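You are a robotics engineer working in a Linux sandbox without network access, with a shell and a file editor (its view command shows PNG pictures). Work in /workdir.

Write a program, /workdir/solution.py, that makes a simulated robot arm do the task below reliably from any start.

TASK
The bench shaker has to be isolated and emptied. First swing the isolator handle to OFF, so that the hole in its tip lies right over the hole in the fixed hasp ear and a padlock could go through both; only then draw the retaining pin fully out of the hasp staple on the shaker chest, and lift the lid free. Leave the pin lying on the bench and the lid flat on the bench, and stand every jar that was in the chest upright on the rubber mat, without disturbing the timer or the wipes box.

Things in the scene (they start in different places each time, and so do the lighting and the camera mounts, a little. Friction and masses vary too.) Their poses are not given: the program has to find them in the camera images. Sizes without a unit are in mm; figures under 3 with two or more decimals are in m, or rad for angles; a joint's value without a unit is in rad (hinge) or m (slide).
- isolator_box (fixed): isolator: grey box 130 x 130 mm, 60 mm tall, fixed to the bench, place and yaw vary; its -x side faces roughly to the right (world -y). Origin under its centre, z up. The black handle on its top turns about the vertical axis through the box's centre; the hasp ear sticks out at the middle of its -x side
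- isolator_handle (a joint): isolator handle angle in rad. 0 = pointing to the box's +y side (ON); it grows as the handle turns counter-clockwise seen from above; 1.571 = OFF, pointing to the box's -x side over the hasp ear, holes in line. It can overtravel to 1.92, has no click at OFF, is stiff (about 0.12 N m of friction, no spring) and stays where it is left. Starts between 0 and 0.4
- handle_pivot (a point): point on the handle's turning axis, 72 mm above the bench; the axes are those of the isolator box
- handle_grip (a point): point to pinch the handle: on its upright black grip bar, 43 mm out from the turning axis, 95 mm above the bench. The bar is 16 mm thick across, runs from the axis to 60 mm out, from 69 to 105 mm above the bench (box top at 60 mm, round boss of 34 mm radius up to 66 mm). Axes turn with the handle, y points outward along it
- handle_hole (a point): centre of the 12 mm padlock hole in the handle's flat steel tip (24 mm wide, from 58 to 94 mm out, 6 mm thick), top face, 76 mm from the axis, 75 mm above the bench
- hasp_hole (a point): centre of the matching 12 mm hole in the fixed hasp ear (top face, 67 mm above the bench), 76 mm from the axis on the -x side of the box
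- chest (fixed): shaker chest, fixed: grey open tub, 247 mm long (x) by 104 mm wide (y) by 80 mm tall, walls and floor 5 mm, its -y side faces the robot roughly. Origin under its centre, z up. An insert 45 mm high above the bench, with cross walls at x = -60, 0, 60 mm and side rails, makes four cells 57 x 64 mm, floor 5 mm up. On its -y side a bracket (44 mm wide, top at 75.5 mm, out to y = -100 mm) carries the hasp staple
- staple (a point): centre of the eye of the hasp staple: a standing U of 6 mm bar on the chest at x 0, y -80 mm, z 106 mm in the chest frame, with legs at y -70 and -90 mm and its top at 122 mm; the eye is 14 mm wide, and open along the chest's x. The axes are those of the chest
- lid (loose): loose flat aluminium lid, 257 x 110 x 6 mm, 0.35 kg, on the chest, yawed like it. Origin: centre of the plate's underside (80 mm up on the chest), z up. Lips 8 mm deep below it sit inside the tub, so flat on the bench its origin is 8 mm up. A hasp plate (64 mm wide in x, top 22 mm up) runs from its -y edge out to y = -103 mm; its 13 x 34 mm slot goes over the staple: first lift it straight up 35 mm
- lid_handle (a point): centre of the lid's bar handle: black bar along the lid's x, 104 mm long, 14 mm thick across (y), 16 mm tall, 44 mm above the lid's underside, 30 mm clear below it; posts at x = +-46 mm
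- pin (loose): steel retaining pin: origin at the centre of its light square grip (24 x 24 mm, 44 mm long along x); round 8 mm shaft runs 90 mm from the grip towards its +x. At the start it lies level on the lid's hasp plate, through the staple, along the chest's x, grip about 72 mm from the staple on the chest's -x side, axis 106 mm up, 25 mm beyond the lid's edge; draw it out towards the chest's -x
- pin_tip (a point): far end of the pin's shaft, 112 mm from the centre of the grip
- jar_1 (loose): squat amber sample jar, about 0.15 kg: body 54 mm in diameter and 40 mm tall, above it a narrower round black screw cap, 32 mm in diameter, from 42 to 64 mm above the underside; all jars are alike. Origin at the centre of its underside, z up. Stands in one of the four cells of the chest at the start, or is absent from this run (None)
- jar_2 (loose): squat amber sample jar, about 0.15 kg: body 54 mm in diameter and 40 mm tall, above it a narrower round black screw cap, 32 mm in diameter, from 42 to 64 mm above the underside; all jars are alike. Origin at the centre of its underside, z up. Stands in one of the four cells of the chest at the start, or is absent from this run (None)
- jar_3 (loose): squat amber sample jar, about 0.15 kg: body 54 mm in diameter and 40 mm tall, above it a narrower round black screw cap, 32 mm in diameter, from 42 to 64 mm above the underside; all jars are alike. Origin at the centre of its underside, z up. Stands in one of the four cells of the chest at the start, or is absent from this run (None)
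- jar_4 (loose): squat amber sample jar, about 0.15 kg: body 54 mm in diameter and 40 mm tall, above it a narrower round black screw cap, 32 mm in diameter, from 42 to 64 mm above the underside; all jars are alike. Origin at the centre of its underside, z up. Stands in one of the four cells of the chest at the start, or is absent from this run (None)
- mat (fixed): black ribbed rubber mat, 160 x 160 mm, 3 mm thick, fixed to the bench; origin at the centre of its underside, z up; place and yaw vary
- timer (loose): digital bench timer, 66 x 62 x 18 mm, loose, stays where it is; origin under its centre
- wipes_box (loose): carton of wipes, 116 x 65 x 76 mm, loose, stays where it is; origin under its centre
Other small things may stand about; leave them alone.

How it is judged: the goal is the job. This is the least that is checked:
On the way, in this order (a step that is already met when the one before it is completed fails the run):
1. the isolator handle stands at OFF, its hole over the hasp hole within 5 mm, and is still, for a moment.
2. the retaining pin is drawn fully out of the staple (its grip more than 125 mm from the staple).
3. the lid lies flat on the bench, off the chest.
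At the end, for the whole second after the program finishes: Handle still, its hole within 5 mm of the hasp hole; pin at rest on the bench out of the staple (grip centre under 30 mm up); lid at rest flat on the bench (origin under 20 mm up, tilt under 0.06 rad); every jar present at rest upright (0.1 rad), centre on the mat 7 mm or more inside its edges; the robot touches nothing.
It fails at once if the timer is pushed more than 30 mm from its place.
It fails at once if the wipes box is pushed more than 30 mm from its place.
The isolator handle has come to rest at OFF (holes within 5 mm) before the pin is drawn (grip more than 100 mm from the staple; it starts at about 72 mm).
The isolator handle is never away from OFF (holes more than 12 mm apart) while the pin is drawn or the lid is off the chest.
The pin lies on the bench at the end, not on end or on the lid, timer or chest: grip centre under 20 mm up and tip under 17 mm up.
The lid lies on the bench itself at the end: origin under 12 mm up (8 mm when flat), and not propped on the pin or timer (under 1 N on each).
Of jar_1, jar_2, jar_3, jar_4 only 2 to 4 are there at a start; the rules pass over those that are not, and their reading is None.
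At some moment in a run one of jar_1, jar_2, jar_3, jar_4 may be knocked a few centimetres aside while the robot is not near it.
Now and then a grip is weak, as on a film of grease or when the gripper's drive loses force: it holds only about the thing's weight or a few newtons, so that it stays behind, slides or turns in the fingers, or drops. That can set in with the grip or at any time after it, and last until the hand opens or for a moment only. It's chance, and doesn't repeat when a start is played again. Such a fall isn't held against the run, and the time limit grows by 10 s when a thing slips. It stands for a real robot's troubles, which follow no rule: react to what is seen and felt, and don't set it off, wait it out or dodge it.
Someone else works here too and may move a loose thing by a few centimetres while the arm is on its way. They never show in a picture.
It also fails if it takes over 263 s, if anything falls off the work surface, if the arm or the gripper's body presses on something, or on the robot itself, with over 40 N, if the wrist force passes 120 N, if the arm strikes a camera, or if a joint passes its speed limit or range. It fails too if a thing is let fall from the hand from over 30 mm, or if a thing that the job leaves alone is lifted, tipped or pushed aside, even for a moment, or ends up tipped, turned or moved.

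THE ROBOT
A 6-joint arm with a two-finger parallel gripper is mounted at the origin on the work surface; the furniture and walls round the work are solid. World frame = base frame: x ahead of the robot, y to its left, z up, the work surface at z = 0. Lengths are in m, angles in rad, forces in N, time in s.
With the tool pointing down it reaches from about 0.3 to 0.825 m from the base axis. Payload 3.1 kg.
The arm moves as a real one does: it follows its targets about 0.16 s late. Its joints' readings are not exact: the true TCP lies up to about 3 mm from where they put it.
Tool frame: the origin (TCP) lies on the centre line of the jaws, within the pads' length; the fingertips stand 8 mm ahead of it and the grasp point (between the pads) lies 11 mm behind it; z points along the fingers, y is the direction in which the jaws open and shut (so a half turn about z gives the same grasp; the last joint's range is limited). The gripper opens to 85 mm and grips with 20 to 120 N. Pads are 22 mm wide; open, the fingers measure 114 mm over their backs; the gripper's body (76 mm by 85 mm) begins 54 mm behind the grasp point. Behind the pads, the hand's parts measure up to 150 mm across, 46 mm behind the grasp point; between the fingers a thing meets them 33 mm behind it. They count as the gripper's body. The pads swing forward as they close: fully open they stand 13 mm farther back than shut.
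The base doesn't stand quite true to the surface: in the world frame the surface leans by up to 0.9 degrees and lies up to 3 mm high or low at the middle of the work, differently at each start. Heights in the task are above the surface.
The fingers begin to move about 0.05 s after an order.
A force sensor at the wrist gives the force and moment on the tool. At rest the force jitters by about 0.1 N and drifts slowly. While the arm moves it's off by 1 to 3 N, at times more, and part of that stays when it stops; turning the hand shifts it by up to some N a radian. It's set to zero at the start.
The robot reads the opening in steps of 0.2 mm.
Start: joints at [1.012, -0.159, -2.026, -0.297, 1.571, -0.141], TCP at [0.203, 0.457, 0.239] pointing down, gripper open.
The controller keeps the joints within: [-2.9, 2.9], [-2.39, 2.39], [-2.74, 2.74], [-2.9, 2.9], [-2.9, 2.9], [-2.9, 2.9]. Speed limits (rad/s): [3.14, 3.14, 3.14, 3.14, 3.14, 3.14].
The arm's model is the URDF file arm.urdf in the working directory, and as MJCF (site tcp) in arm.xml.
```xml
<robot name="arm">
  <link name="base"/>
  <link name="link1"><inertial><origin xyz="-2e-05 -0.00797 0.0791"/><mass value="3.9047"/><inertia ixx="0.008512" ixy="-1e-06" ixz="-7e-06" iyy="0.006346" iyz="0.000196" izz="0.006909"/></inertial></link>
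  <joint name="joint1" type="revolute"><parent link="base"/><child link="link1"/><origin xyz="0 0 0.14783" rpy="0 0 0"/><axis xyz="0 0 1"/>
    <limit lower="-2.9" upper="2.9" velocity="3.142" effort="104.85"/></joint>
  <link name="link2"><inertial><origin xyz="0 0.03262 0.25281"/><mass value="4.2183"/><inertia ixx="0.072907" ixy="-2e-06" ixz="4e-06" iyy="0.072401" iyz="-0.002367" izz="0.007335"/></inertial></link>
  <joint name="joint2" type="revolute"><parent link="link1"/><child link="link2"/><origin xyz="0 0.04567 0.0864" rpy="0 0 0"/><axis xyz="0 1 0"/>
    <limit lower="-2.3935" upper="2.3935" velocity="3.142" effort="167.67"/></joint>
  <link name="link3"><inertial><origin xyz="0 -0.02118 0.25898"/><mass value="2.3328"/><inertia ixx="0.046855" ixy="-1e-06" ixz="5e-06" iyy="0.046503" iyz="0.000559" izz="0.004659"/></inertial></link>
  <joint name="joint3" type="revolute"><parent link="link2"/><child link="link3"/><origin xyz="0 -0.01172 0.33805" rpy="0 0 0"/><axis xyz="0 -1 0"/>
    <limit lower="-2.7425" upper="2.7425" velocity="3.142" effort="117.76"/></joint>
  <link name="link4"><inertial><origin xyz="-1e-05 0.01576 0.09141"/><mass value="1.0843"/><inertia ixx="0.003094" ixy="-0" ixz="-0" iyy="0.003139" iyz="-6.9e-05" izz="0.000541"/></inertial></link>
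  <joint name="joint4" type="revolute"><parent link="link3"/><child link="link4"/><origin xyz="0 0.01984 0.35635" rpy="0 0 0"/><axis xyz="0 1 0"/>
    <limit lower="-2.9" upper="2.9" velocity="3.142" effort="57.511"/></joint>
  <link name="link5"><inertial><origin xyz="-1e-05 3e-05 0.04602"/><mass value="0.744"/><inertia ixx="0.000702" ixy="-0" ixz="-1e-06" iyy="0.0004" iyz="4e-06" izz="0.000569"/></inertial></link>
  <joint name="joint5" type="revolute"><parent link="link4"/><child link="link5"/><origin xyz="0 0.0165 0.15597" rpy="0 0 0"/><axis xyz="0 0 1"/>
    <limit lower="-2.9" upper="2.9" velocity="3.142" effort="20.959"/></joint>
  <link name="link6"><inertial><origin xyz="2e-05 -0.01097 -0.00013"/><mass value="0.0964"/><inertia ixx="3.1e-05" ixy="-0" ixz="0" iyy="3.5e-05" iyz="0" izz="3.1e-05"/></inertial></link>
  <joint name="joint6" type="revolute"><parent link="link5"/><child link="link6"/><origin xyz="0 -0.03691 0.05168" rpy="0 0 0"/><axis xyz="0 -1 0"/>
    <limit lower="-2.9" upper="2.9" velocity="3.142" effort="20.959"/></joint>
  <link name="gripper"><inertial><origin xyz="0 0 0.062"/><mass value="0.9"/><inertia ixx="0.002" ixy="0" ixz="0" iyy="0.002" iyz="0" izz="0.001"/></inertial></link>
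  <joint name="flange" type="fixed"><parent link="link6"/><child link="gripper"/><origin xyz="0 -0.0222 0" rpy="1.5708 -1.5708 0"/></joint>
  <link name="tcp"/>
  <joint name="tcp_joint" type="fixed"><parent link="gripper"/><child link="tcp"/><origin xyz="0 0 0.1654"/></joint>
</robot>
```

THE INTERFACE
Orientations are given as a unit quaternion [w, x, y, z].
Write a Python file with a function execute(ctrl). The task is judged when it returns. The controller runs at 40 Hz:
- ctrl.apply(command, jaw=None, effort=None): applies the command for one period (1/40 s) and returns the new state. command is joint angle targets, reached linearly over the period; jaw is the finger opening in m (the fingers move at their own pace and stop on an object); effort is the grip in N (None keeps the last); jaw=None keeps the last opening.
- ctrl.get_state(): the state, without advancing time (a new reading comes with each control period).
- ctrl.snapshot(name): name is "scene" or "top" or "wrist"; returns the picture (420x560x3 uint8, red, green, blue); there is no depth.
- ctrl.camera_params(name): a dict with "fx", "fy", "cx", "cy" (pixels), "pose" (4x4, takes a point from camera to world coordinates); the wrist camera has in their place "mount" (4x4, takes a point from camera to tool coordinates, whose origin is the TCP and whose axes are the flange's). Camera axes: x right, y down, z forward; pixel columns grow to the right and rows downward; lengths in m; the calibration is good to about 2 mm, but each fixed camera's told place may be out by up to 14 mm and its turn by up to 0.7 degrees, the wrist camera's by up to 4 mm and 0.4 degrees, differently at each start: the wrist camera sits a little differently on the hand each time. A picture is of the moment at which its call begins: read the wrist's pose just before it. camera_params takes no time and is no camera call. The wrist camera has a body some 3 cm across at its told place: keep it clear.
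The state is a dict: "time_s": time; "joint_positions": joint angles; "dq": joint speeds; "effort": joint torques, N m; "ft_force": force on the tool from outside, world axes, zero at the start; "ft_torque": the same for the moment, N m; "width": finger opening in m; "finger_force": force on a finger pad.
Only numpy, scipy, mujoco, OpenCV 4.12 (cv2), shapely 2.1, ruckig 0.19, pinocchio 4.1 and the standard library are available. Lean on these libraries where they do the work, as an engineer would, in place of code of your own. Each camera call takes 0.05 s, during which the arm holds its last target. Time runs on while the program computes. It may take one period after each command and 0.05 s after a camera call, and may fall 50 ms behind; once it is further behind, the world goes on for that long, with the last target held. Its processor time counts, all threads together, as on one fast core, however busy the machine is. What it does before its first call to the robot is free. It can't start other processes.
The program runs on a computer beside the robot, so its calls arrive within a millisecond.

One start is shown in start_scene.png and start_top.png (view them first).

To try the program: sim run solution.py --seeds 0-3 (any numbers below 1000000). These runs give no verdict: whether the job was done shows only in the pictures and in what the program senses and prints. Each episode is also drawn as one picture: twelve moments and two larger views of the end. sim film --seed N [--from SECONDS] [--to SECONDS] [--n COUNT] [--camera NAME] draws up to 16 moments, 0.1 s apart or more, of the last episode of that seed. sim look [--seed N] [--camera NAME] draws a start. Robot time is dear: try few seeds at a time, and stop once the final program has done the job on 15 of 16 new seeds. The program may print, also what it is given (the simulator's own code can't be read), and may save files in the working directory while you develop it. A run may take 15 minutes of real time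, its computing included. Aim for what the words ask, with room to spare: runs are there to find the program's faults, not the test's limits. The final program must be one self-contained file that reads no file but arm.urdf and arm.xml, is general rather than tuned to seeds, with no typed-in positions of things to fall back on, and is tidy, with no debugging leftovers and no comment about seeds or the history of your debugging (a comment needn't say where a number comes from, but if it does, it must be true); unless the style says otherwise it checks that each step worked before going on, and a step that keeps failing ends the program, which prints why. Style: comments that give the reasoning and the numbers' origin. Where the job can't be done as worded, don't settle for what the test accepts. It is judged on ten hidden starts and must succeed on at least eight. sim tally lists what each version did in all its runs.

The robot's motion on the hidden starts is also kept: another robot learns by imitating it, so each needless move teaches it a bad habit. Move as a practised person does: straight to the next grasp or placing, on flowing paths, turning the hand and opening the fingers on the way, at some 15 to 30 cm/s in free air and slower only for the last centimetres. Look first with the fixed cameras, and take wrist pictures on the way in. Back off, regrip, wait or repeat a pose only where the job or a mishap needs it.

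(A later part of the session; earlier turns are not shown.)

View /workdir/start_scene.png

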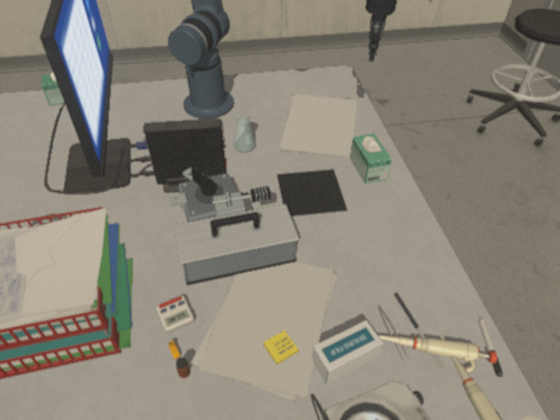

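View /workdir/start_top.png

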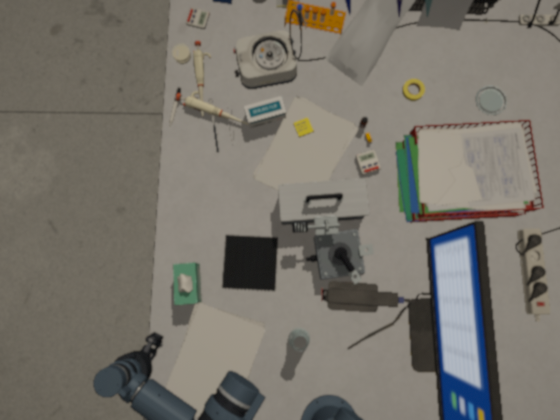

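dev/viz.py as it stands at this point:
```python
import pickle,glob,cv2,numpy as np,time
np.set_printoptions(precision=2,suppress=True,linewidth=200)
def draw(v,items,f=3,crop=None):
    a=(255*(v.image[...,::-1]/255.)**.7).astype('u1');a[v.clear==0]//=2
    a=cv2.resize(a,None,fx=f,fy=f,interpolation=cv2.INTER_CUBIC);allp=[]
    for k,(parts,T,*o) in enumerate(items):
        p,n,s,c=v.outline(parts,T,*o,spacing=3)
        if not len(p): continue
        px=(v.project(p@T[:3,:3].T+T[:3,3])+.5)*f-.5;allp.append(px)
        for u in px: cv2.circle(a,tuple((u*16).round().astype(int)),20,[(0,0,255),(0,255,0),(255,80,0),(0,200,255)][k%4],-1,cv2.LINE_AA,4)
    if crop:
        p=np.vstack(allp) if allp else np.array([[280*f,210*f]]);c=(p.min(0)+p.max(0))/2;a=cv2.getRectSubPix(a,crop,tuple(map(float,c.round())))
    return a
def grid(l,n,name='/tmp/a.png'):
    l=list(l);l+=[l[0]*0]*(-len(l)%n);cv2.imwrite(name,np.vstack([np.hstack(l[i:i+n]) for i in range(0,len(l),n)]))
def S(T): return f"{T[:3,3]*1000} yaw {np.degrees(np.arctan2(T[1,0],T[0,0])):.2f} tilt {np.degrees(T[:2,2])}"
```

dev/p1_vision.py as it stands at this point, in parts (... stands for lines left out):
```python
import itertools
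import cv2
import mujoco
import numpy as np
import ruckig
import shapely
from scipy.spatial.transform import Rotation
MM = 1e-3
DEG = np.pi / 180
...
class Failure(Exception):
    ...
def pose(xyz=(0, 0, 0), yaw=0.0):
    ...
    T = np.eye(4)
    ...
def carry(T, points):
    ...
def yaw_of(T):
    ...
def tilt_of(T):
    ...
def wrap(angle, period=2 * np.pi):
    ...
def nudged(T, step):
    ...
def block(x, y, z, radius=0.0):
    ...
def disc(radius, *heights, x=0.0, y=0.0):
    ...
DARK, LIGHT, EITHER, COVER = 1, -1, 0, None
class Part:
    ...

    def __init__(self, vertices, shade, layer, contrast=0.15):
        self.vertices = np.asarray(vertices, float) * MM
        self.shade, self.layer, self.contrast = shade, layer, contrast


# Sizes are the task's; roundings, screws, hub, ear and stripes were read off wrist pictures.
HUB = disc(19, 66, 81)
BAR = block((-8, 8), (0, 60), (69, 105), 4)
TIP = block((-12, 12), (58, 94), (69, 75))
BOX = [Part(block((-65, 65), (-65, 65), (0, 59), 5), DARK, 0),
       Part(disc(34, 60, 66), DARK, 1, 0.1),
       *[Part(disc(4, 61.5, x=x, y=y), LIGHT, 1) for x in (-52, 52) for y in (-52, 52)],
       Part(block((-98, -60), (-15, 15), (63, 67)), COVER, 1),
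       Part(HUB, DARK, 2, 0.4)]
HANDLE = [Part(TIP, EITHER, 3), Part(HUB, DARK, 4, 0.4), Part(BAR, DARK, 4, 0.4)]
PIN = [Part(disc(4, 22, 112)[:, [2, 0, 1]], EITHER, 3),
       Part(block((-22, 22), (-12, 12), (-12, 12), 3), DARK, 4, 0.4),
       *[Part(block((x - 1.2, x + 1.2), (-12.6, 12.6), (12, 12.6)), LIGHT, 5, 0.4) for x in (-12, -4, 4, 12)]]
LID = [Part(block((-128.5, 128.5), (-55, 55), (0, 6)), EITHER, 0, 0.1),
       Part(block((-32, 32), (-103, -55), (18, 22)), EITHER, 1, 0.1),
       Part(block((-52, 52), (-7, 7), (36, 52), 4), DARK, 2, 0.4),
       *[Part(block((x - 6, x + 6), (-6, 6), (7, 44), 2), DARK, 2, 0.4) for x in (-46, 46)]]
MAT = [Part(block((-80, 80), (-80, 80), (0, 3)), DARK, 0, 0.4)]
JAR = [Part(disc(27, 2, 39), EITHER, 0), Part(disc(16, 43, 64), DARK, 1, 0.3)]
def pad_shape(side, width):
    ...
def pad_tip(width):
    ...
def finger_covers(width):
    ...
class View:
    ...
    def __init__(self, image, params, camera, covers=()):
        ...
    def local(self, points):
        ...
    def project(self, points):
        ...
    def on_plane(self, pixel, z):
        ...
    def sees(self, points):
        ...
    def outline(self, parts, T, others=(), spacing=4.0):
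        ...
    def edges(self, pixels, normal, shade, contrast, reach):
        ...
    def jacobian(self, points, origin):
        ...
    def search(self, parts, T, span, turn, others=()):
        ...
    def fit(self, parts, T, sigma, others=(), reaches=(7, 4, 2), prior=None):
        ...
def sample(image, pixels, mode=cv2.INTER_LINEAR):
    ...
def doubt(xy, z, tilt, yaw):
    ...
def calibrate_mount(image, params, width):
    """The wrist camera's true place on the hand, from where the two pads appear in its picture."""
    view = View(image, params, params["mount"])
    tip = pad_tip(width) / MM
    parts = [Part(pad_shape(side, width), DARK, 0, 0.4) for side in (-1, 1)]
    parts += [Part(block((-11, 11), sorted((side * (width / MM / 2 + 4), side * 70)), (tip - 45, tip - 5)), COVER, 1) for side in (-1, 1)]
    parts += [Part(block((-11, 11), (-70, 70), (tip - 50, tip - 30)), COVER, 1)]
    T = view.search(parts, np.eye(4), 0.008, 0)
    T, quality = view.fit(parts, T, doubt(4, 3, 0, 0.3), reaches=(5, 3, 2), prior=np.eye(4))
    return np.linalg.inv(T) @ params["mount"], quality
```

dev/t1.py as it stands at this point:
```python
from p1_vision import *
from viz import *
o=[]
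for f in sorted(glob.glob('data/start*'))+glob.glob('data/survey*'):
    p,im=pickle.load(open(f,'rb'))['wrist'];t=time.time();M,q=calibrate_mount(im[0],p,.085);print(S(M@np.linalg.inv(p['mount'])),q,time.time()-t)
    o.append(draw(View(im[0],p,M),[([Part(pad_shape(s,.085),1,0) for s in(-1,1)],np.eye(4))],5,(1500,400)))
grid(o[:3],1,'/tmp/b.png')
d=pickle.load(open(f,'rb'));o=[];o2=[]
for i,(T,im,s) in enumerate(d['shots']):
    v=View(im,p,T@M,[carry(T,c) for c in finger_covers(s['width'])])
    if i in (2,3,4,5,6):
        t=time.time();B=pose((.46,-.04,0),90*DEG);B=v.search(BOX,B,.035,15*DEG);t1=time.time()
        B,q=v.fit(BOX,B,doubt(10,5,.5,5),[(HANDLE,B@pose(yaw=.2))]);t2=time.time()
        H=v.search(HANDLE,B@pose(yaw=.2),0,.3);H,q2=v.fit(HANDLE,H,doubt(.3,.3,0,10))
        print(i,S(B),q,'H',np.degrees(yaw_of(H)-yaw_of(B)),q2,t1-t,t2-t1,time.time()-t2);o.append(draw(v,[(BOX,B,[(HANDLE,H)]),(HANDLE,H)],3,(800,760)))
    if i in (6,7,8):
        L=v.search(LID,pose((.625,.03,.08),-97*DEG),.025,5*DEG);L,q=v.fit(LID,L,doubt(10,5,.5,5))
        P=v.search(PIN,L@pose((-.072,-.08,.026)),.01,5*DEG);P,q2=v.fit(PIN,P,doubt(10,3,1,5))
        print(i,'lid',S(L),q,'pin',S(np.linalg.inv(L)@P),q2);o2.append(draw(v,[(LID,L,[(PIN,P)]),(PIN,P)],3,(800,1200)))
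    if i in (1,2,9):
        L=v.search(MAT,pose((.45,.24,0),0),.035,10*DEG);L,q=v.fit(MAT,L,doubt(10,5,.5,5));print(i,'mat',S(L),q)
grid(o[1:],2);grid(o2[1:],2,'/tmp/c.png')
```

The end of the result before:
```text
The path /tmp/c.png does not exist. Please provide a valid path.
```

```bash
cd /workdir; python dev/t1.py
```

View /tmp/a.png

View /tmp/b.png

View /tmp/c.png

```text
[0.9  0.25 0.65] yaw 0.15 tilt [0. 0.] 0.6275389010496422 0.02951216697692871
[1.05 2.15 2.49] yaw 0.18 tilt [0. 0.] 0.9366569073681275 0.020646333694458008
[ 2.46 -1.13  1.52] yaw -0.15 tilt [ 0. -0.] 0.9473447563551471 0.016106367111206055
[-1.07 -0.57 -1.26] yaw 0.22 tilt [0. 0.] 0.9432604027791621 0.02122330665588379
[-3.21 -1.53  0.12] yaw -0.05 tilt [ 0. -0.] 0.95982404865833 0.01869964599609375
[ 1.89 -0.47  0.59] yaw 0.14 tilt [-0.  0.] 0.5768995593966483 0.025312185287475586
[-0.42  0.53  2.88] yaw 0.20 tilt [0. 0.] 0.9609128734467787 0.016988754272460938
[0.45 0.76 2.81] yaw -0.16 tilt [ 0. -0.] 0.9596755462925961 0.015369415283203125
[-0.55 -2.17  2.8 ] yaw 0.02 tilt [0. 0.] 0.9232819083946117 0.018198728561401367
[ 1.53 -1.72  3.16] yaw 0.20 tilt [0. 0.] 0.9184301031114827 0.016316890716552734
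1 mat [456.26 237.56  -0.29] yaw -2.66 tilt [ 0.08 -0.14] 0.9487564175968295
2 [466.53 -40.56  -3.08] yaw 82.99 tilt [-0.1  -0.47] 0.694097997509011 H 13.355549793381316 0.5845055354689345 0.02736496925354004 0.010907173156738281 0.02500462532043457
2 mat [457.5  238.59   1.25] yaw -2.66 tilt [ 0.01 -0.43] 0.9486048082163371
3 [467.61 -39.94  -1.46] yaw 82.79 tilt [ 0.1  -0.37] 0.6670139655956587 H 13.067514779573118 0.7294873347236467 0.0346372127532959 0.011328935623168945 0.023496150970458984
4 [467.17 -40.16  -3.  ] yaw 82.90 tilt [-0.54 -0.12] 0.6454393189015598 H 13.217693542611832 0.5672438715190814 0.03649020195007324 0.010900497436523438 0.02732992172241211
5 [467.13 -40.95  -1.65] yaw 82.87 tilt [ 0.18 -0.21] 0.5890210468579001 H 13.28491349889023 0.6218261972439729 0.03669619560241699 0.011865615844726562 0.027372121810913086
6 [466.45 -41.17  -1.47] yaw 82.92 tilt [ 0.01 -0.75] 0.5302115601315249 H 13.167387486938106 0.5501031175706036 0.030086517333984375 0.010478973388671875 0.025135278701782227
6 lid [637.03  28.94  78.56] yaw -97.28 tilt [ 0.57 -0.39] 0.6352715905505341 pin [-72.83 -80.46  25.36] yaw 0.13 tilt [0.29 0.1 ] 0.8299269130143401
7 lid [635.78  28.64  79.51] yaw -97.60 tilt [0.25 0.19] 0.6434294786181494 pin [-72.14 -80.2   25.59] yaw 0.25 tilt [0.03 0.57] 0.7916070829876408
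8 lid [635.25  29.3   76.94] yaw -97.26 tilt [ 1.63 -0.3 ] 0.8228518133681599 pin [-73.25 -79.99  26.65] yaw 0.12 tilt [ 0.21 -0.51] 0.8384650241195972
9 mat [455.87 236.54   0.26] yaw -2.56 tilt [ 0.11 -0.15] 0.9377233705735134
```

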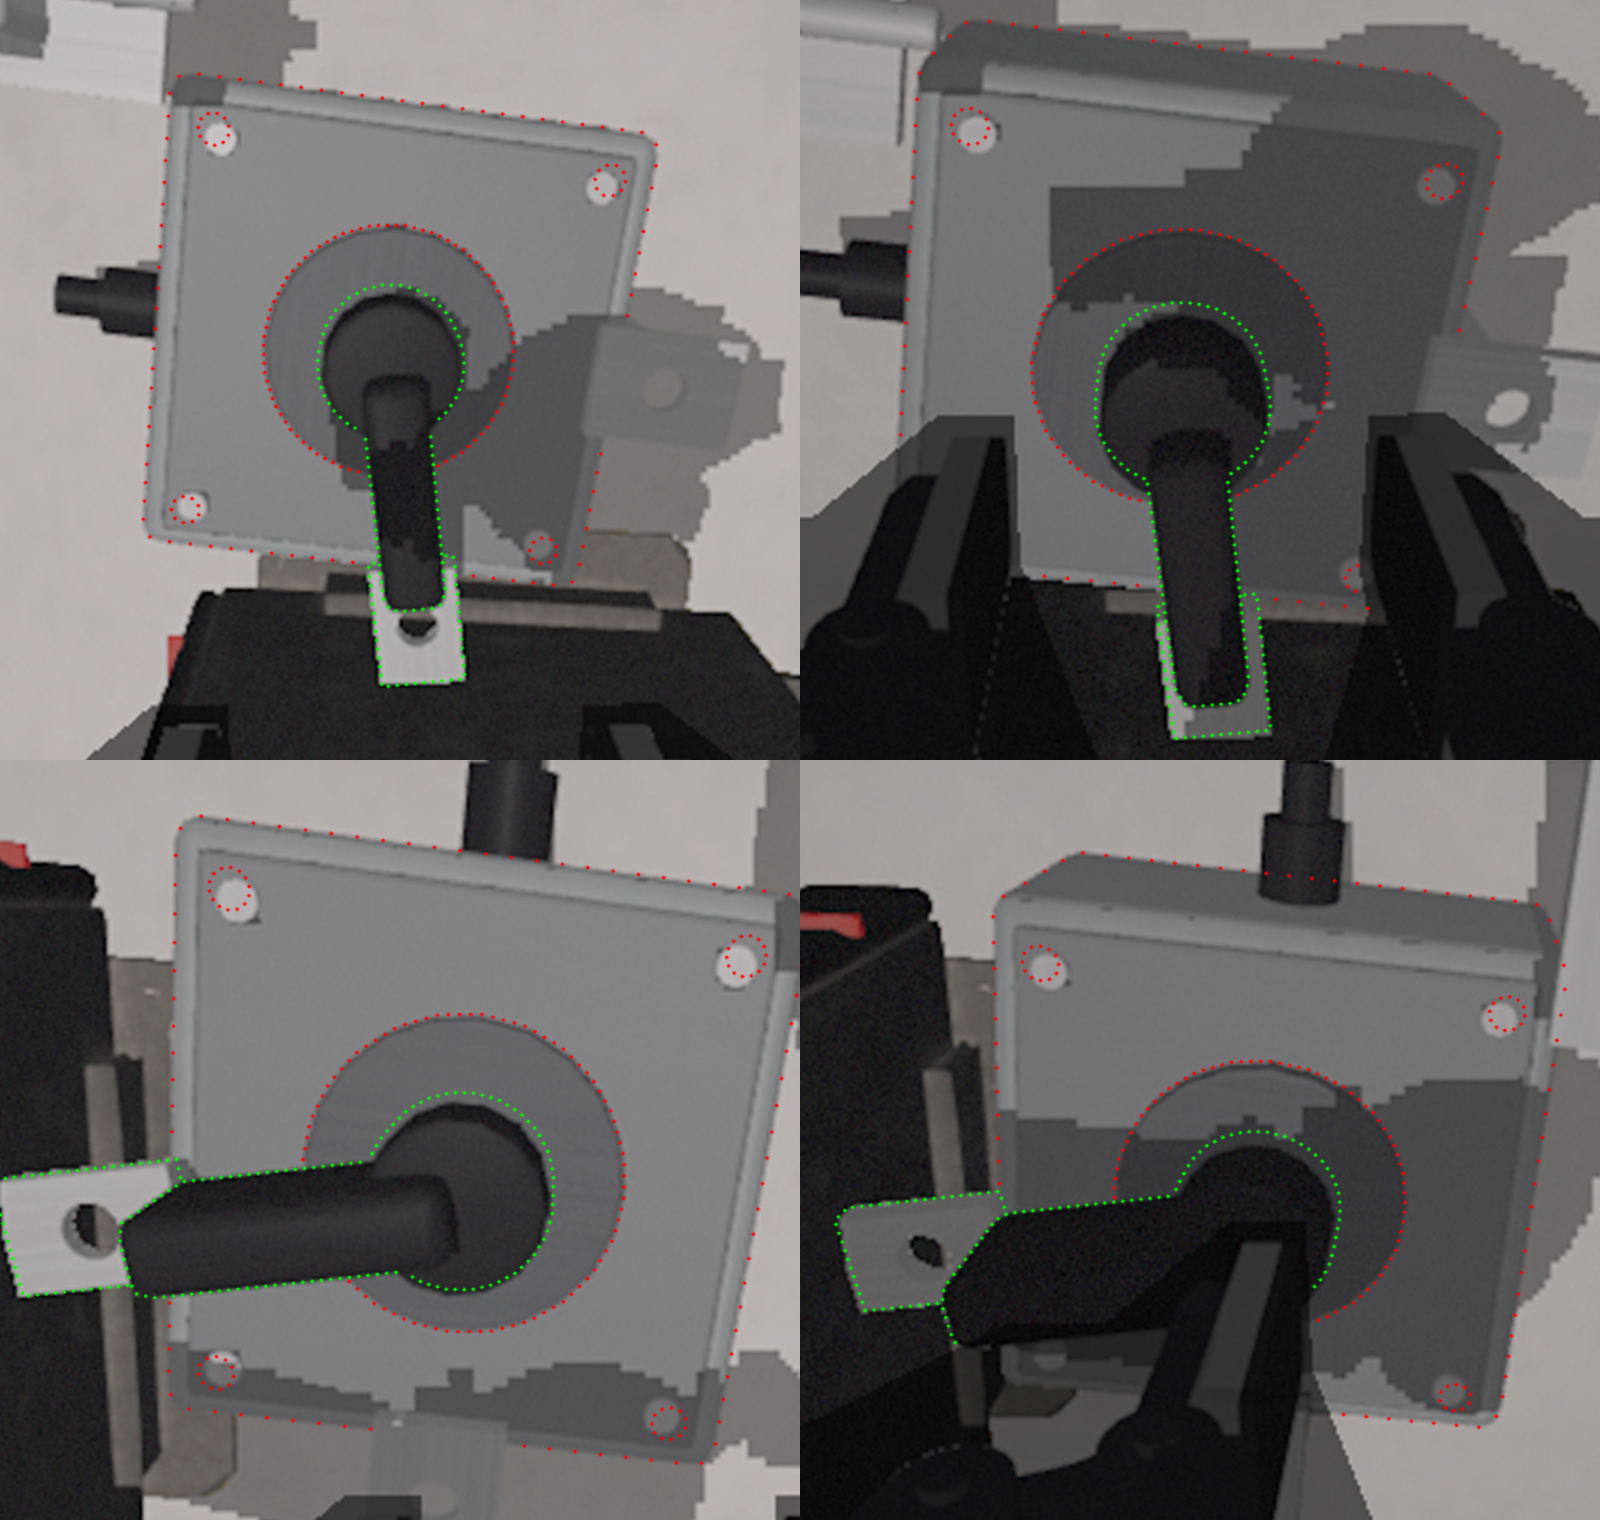

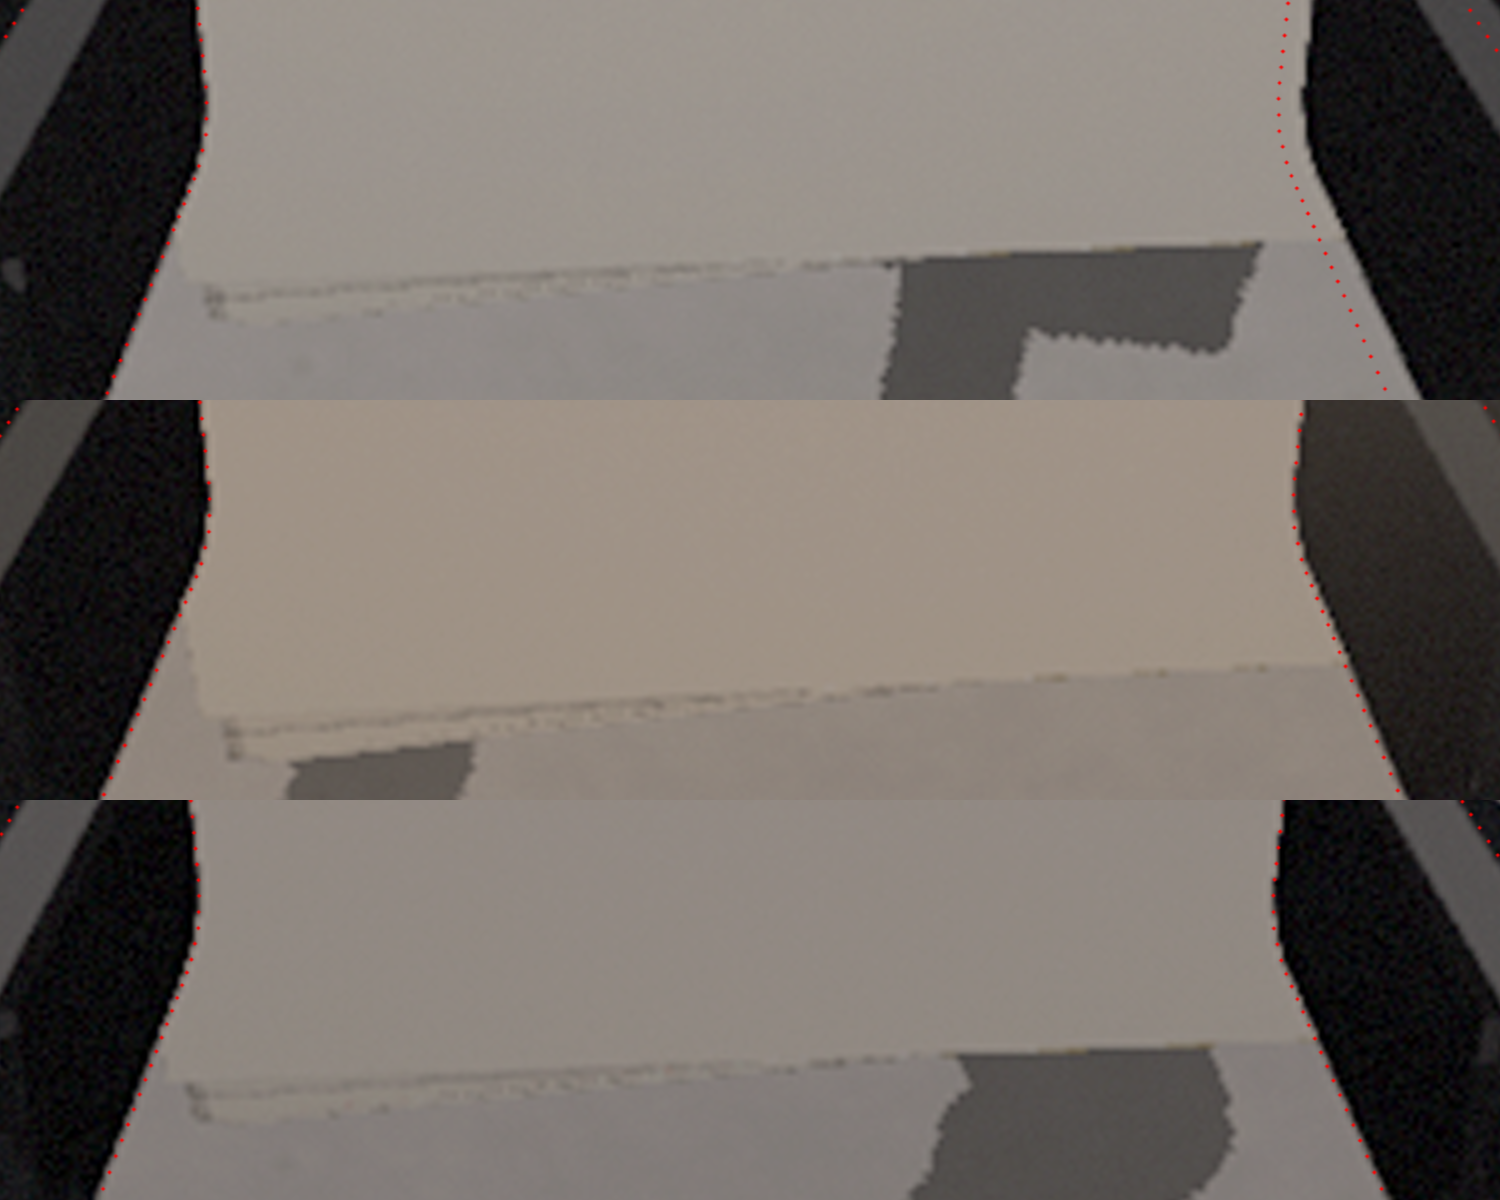

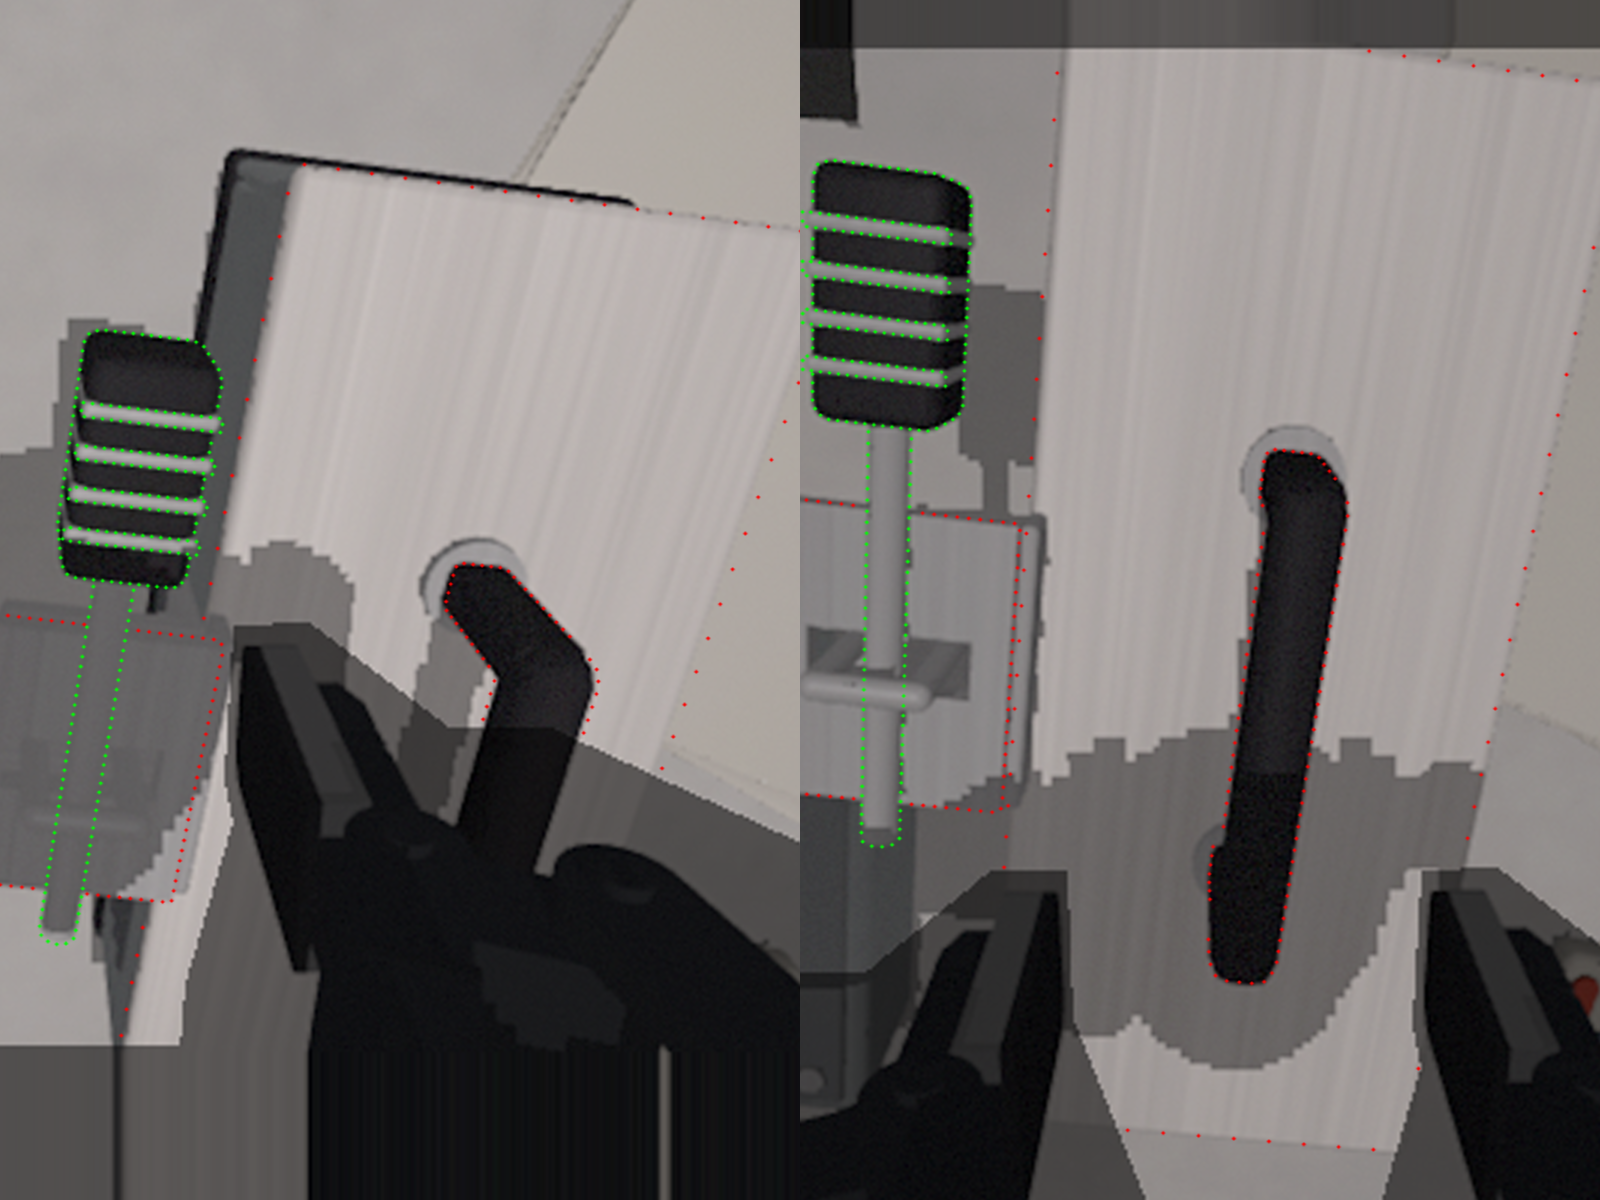

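```bash
cd /workdir; python - <<'E'
s=open('dev/p1_vision.py').read()
s=s.replace("HUB = disc(19, 66, 81)","HUB = disc(18, 69, 82)").replace("for x in (-52, 52) for y in (-52, 52)","for x in (-51, 51) for y in (-51, 51)").replace("disc(4, 61.5,","disc(4.3, 61.5,").replace("reaches=(5, 3, 2), prior=np.eye(4)","reaches=(12, 8, 4, 2), prior=np.eye(4)")
s+='''

# ---------------------------------------------------------------- the bench seen from above

class Plan:
    """A fixed camera's picture redrawn as a map of the level plane at height z, over the arm's reach."""

    def __init__(self, view, z, cell):
        self.z, self.cell = z, cell
        self.xy = np.stack(np.meshgrid(np.arange(0.1, 0.96, cell), np.arange(-0.45, 0.7, cell), indexing="ij"), -1)
        pixels = view.project(np.dstack([self.xy, np.full(self.xy.shape[:2], z)]))
        self.colour = sample(view.colour, pixels)
        self.grey = self.colour.mean(2)
        self.clear = sample(view.clear, pixels, cv2.INTER_NEAREST) > 0
        self.radius = np.linalg.norm(self.xy, axis=2)

    def paint(self, canvas, corners, value, origin=None):
        origin = self.xy[0, 0] if origin is None else origin
        cells = (np.asarray(corners)[:, :2] - origin) / self.cell
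        cv2.fillConvexPoly(canvas, cv2.convexHull((cells[:, ::-1] * 16).round().astype(np.int32)), value, shift=4)

    def match(self, drawing, yaws, count=1):
        """Poses (z = 0) at which a drawing, a list of (vertices in mm, grey), is most like the map.

        The drawing's first shape is the ground it is compared over.
        """
        grey = np.log(self.grey + 25)
        half = int(np.linalg.norm(drawing[0][0][:, :2], axis=1).max() * MM / self.cell) + 1
        best, best_yaw = np.full(grey.shape, -1.0), np.zeros(grey.shape)
        for yaw in yaws:
            sketch, ground = np.zeros((2, 2 * half + 1, 2 * half + 1), np.float32)
            for canvas, shapes in ((sketch, drawing), (ground, [(drawing[0][0], 1.0)])):
                for vertices, value in shapes:
                    self.paint(canvas, carry(pose(yaw=yaw), vertices * MM), value, -half * self.cell)
            sketch = (sketch - sketch[ground > 0].mean()) * ground
            ground /= ground.sum()
            variance = cv2.filter2D(grey ** 2, -1, ground) - cv2.filter2D(grey, -1, ground) ** 2
            score = cv2.filter2D(grey, -1, sketch) / np.sqrt((variance + 0.01) * (sketch ** 2).sum() * (ground > 0).sum())
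            best_yaw[score > best] = yaw
            best = np.maximum(best, score)
        best[(self.radius < 0.25) | (self.radius > 0.86) | ~self.clear] = -1
        found = []
        for _ in range(count):
            at = np.unravel_index(best.argmax(), best.shape)
            found.append((pose((*self.xy[at], 0), best_yaw[at]), best[at]))
            best[np.linalg.norm(self.xy - self.xy[at], axis=2) < 0.05] = -1
        return found


MAT_DRAWING = [(block((-100, 100), (-100, 100), (0, 0)), 1.0), (block((-80, 80), (-80, 80), (0, 0)), 0.0)]
LID_DRAWING = [(block((-100, 100), (-38, 38), (0, 0)), 1.0), (block((-52, 52), (-7, 7), (0, 0)), 0.0)]
BOX_DRAWING = [(disc(62, 0), 1.0), (disc(34, 0), 0.75), (disc(18, 0), 0.0), (block((-8, 8), (0, 60), (0, 0)), 0.0)]
'''
open('dev/p1_vision.py','w').write(s)
E
python dev/t1.py; cat > dev/t2.py <<'E'
from p1_vision import *
from viz import *
for f in sorted(glob.glob('data/start*'))+glob.glob('data/survey*'):
    p,im=pickle.load(open(f,'rb'))['top'];t=time.time();v=View(im[0],p,p['pose'])
    print()
    for n,dr,z,y in (('mat',MAT_DRAWING,0,np.arange(-45,45,9)),('lid',LID_DRAWING,.125,np.arange(-120,-59,6)),('box',BOX_DRAWING,.08,np.arange(60,141,10))):
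        print(n,[(T[:2,3].round(3).tolist(),round(yaw_of(T)/DEG),round(float(s),2)) for T,s in Plan(v,z,.004).match(dr,y*DEG,2)],round(time.time()-t,3))
d=pickle.load(open(f,'rb'));p,im=d['wrist'];M,q=calibrate_mount(im[0],p,.085);o=[]
for i in (1,2,3,5):
    T,im,s=d['shots'][i];v=View(im,p,T@M)
    PC=[Part(block((-17,17),(-90,90),(10,190)),DARK,0)]
    o.append(draw(v,[(PC,pose((.34,-.07,0),0))],1.5))
grid(o,2)
E
python dev/t2.py
```

View /tmp/a.png

```text
[-0.72 -0.65  3.46] yaw 0.17 tilt [0. 0.] 0.9502837437423246 0.02828216552734375
[1.06 2.15 2.49] yaw 0.18 tilt [0. 0.] 0.9365114290607353 0.025066137313842773
[ 2.45 -1.13  1.52] yaw -0.15 tilt [ 0. -0.] 0.9474149431908526 0.017442703247070312
[-1.07 -0.57 -1.26] yaw 0.22 tilt [0. 0.] 0.9432712647084801 0.01974034309387207
[-3.21 -1.53  0.12] yaw -0.05 tilt [ 0. -0.] 0.959809640425644 0.018155336380004883
[-0.52 -1.75  4.69] yaw 0.15 tilt [0. 0.] 0.9512796568610542 0.019203901290893555
[-0.42  0.53  2.88] yaw 0.20 tilt [0. 0.] 0.9608358338412797 0.016824722290039062
[0.45 0.76 2.81] yaw -0.16 tilt [ 0. -0.] 0.9595247565649301 0.02039313316345215
[-0.55 -2.17  2.79] yaw 0.02 tilt [0. 0.] 0.923343454816773 0.017830371856689453
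[ 1.53 -1.72  3.16] yaw 0.20 tilt [0. 0.] 0.9181730797805425 0.018431663513183594
1 mat [456.27 237.56  -0.28] yaw -2.66 tilt [ 0.08 -0.14] 0.9488276799234245
2 [466.51 -40.56  -3.13] yaw 82.94 tilt [-0.11 -0.56] 0.7829694918638167 H 13.218739319475922 0.7721701949433469 0.04451489448547363 0.01274561882019043 0.023038864135742188
2 mat [457.51 238.6    1.25] yaw -2.66 tilt [ 0.01 -0.43] 0.9485331570886137
3 [467.62 -39.95  -1.64] yaw 82.83 tilt [ 0.07 -0.38] 0.7521448757785463 H 13.127420831553998 0.7949814938240914 0.028556346893310547 0.009444475173950195 0.021519184112548828
4 [467.14 -40.17  -3.26] yaw 82.94 tilt [-0.64 -0.11] 0.743097592519243 H 13.181605774382986 0.7541097719725492 0.029990196228027344 0.011181116104125977 0.02908039093017578
5 [467.2  -41.    -1.86] yaw 82.82 tilt [ 0.14 -0.19] 0.6642256742896548 H 13.240467083960771 0.7758599226850643 0.04198455810546875 0.012469053268432617 0.02569890022277832
6 [466.48 -41.23  -1.71] yaw 82.95 tilt [-0.02 -0.8 ] 0.7345411237656729 H 12.956612622020998 0.7816585417947741 0.031623125076293945 0.01341104507446289 0.028229475021362305
6 lid [637.04  28.95  78.62] yaw -97.28 tilt [ 0.55 -0.39] 0.6272869567611449 pin [-72.83 -80.46  25.34] yaw 0.13 tilt [0.29 0.1 ] 0.8299812689863796
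7 lid [635.78  28.64  79.51] yaw -97.60 tilt [0.25 0.19] 0.6433466796335527 pin [-72.15 -80.2   25.59] yaw 0.25 tilt [0.03 0.56] 0.7918855194343029
8 lid [635.25  29.26  76.92] yaw -97.25 tilt [ 1.62 -0.36] 0.8174079441315228 pin [-73.34 -79.98  26.6 ] yaw 0.11 tilt [ 0.17 -0.51] 0.8384498582203993
9 mat [455.87 236.55   0.26] yaw -2.56 tilt [ 0.11 -0.15] 0.9377094557275027

mat [([0.456, 0.222], 0, 0.88), ([0.1, 0.582], 0, 0.54)] 0.166
lid [([0.624, 0.022], -90, 0.83), ([0.128, 0.234], -120, 0.58)] 0.412
box [([0.488, -0.042], 110, 0.83), ([0.432, 0.382], 100, 0.66)] 0.602

mat [([0.452, 0.222], -9, 0.88), ([0.12, 0.578], 9, 0.52)] 0.183
lid [([0.616, 0.046], -84, 0.86), ([0.576, -0.242], -90, 0.56)] 0.405
box [([0.48, -0.046], 90, 0.87), ([0.208, 0.506], 70, 0.7)] 0.54

mat [([0.472, 0.242], 9, 0.89), ([0.516, -0.05], 0, 0.54)] 0.136
lid [([0.64, 0.038], -96, 0.84), ([0.136, 0.25], -120, 0.61)] 0.377
box [([0.5, -0.042], 110, 0.84), ([0.644, -0.11], 80, 0.73)] 0.539

mat [([0.452, 0.226], 0, 0.88), ([0.1, 0.598], 0, 0.49)] 0.156
lid [([0.632, 0.054], -96, 0.81), ([0.576, -0.37], -90, 0.58)] 0.431
box [([0.472, -0.054], 110, 0.87), ([0.416, 0.39], 90, 0.71)] 0.605

mat [([0.46, 0.21], 0, 0.88), ([0.1, 0.586], 27, 0.5)] 0.167
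lid [([0.636, 0.062], -96, 0.83), ([0.132, 0.25], -120, 0.58)] 0.387
box [([0.48, -0.054], 90, 0.84), ([0.232, 0.49], 60, 0.71)] 0.541

mat [([0.464, 0.202], 0, 0.89), ([0.1, 0.59], 0, 0.53)] 0.153
lid [([0.636, 0.034], -90, 0.79), ([0.568, 0.114], -90, 0.59)] 0.39
box [([0.48, -0.034], 100, 0.82), ([0.22, 0.486], 70, 0.66)] 0.548

mat [([0.46, 0.194], 0, 0.88), ([0.1, 0.59], 0, 0.54)] 0.168
lid [([0.636, 0.062], -96, 0.84), ([0.588, -0.262], -90, 0.58)] 0.417
box [([0.472, -0.066], 90, 0.85), ([0.512, -0.286], 90, 0.68)] 0.581

mat [([0.46, 0.234], 9, 0.88), ([0.1, 0.582], 0, 0.52)] 0.165
lid [([0.632, 0.062], -84, 0.82), ([0.124, 0.23], -120, 0.59)] 0.423
box [([0.476, -0.074], 110, 0.86), ([0.428, 0.362], 90, 0.69)] 0.598

mat [([0.468, 0.25], 0, 0.88), ([0.108, 0.586], 27, 0.49)] 0.156
lid [([0.652, 0.042], -90, 0.77), ([0.58, 0.118], -84, 0.62)] 0.413
box [([0.496, -0.03], 80, 0.86), ([0.524, -0.278], 90, 0.67)] 0.584

mat [([0.464, 0.242], 0, 0.9), ([0.104, 0.582], -27, 0.53)] 0.155
lid [([0.644, 0.034], -96, 0.84), ([0.588, -0.262], -90, 0.55)] 0.383
box [([0.476, -0.038], 100, 0.87), ([0.232, 0.494], 60, 0.67)] 0.548
```

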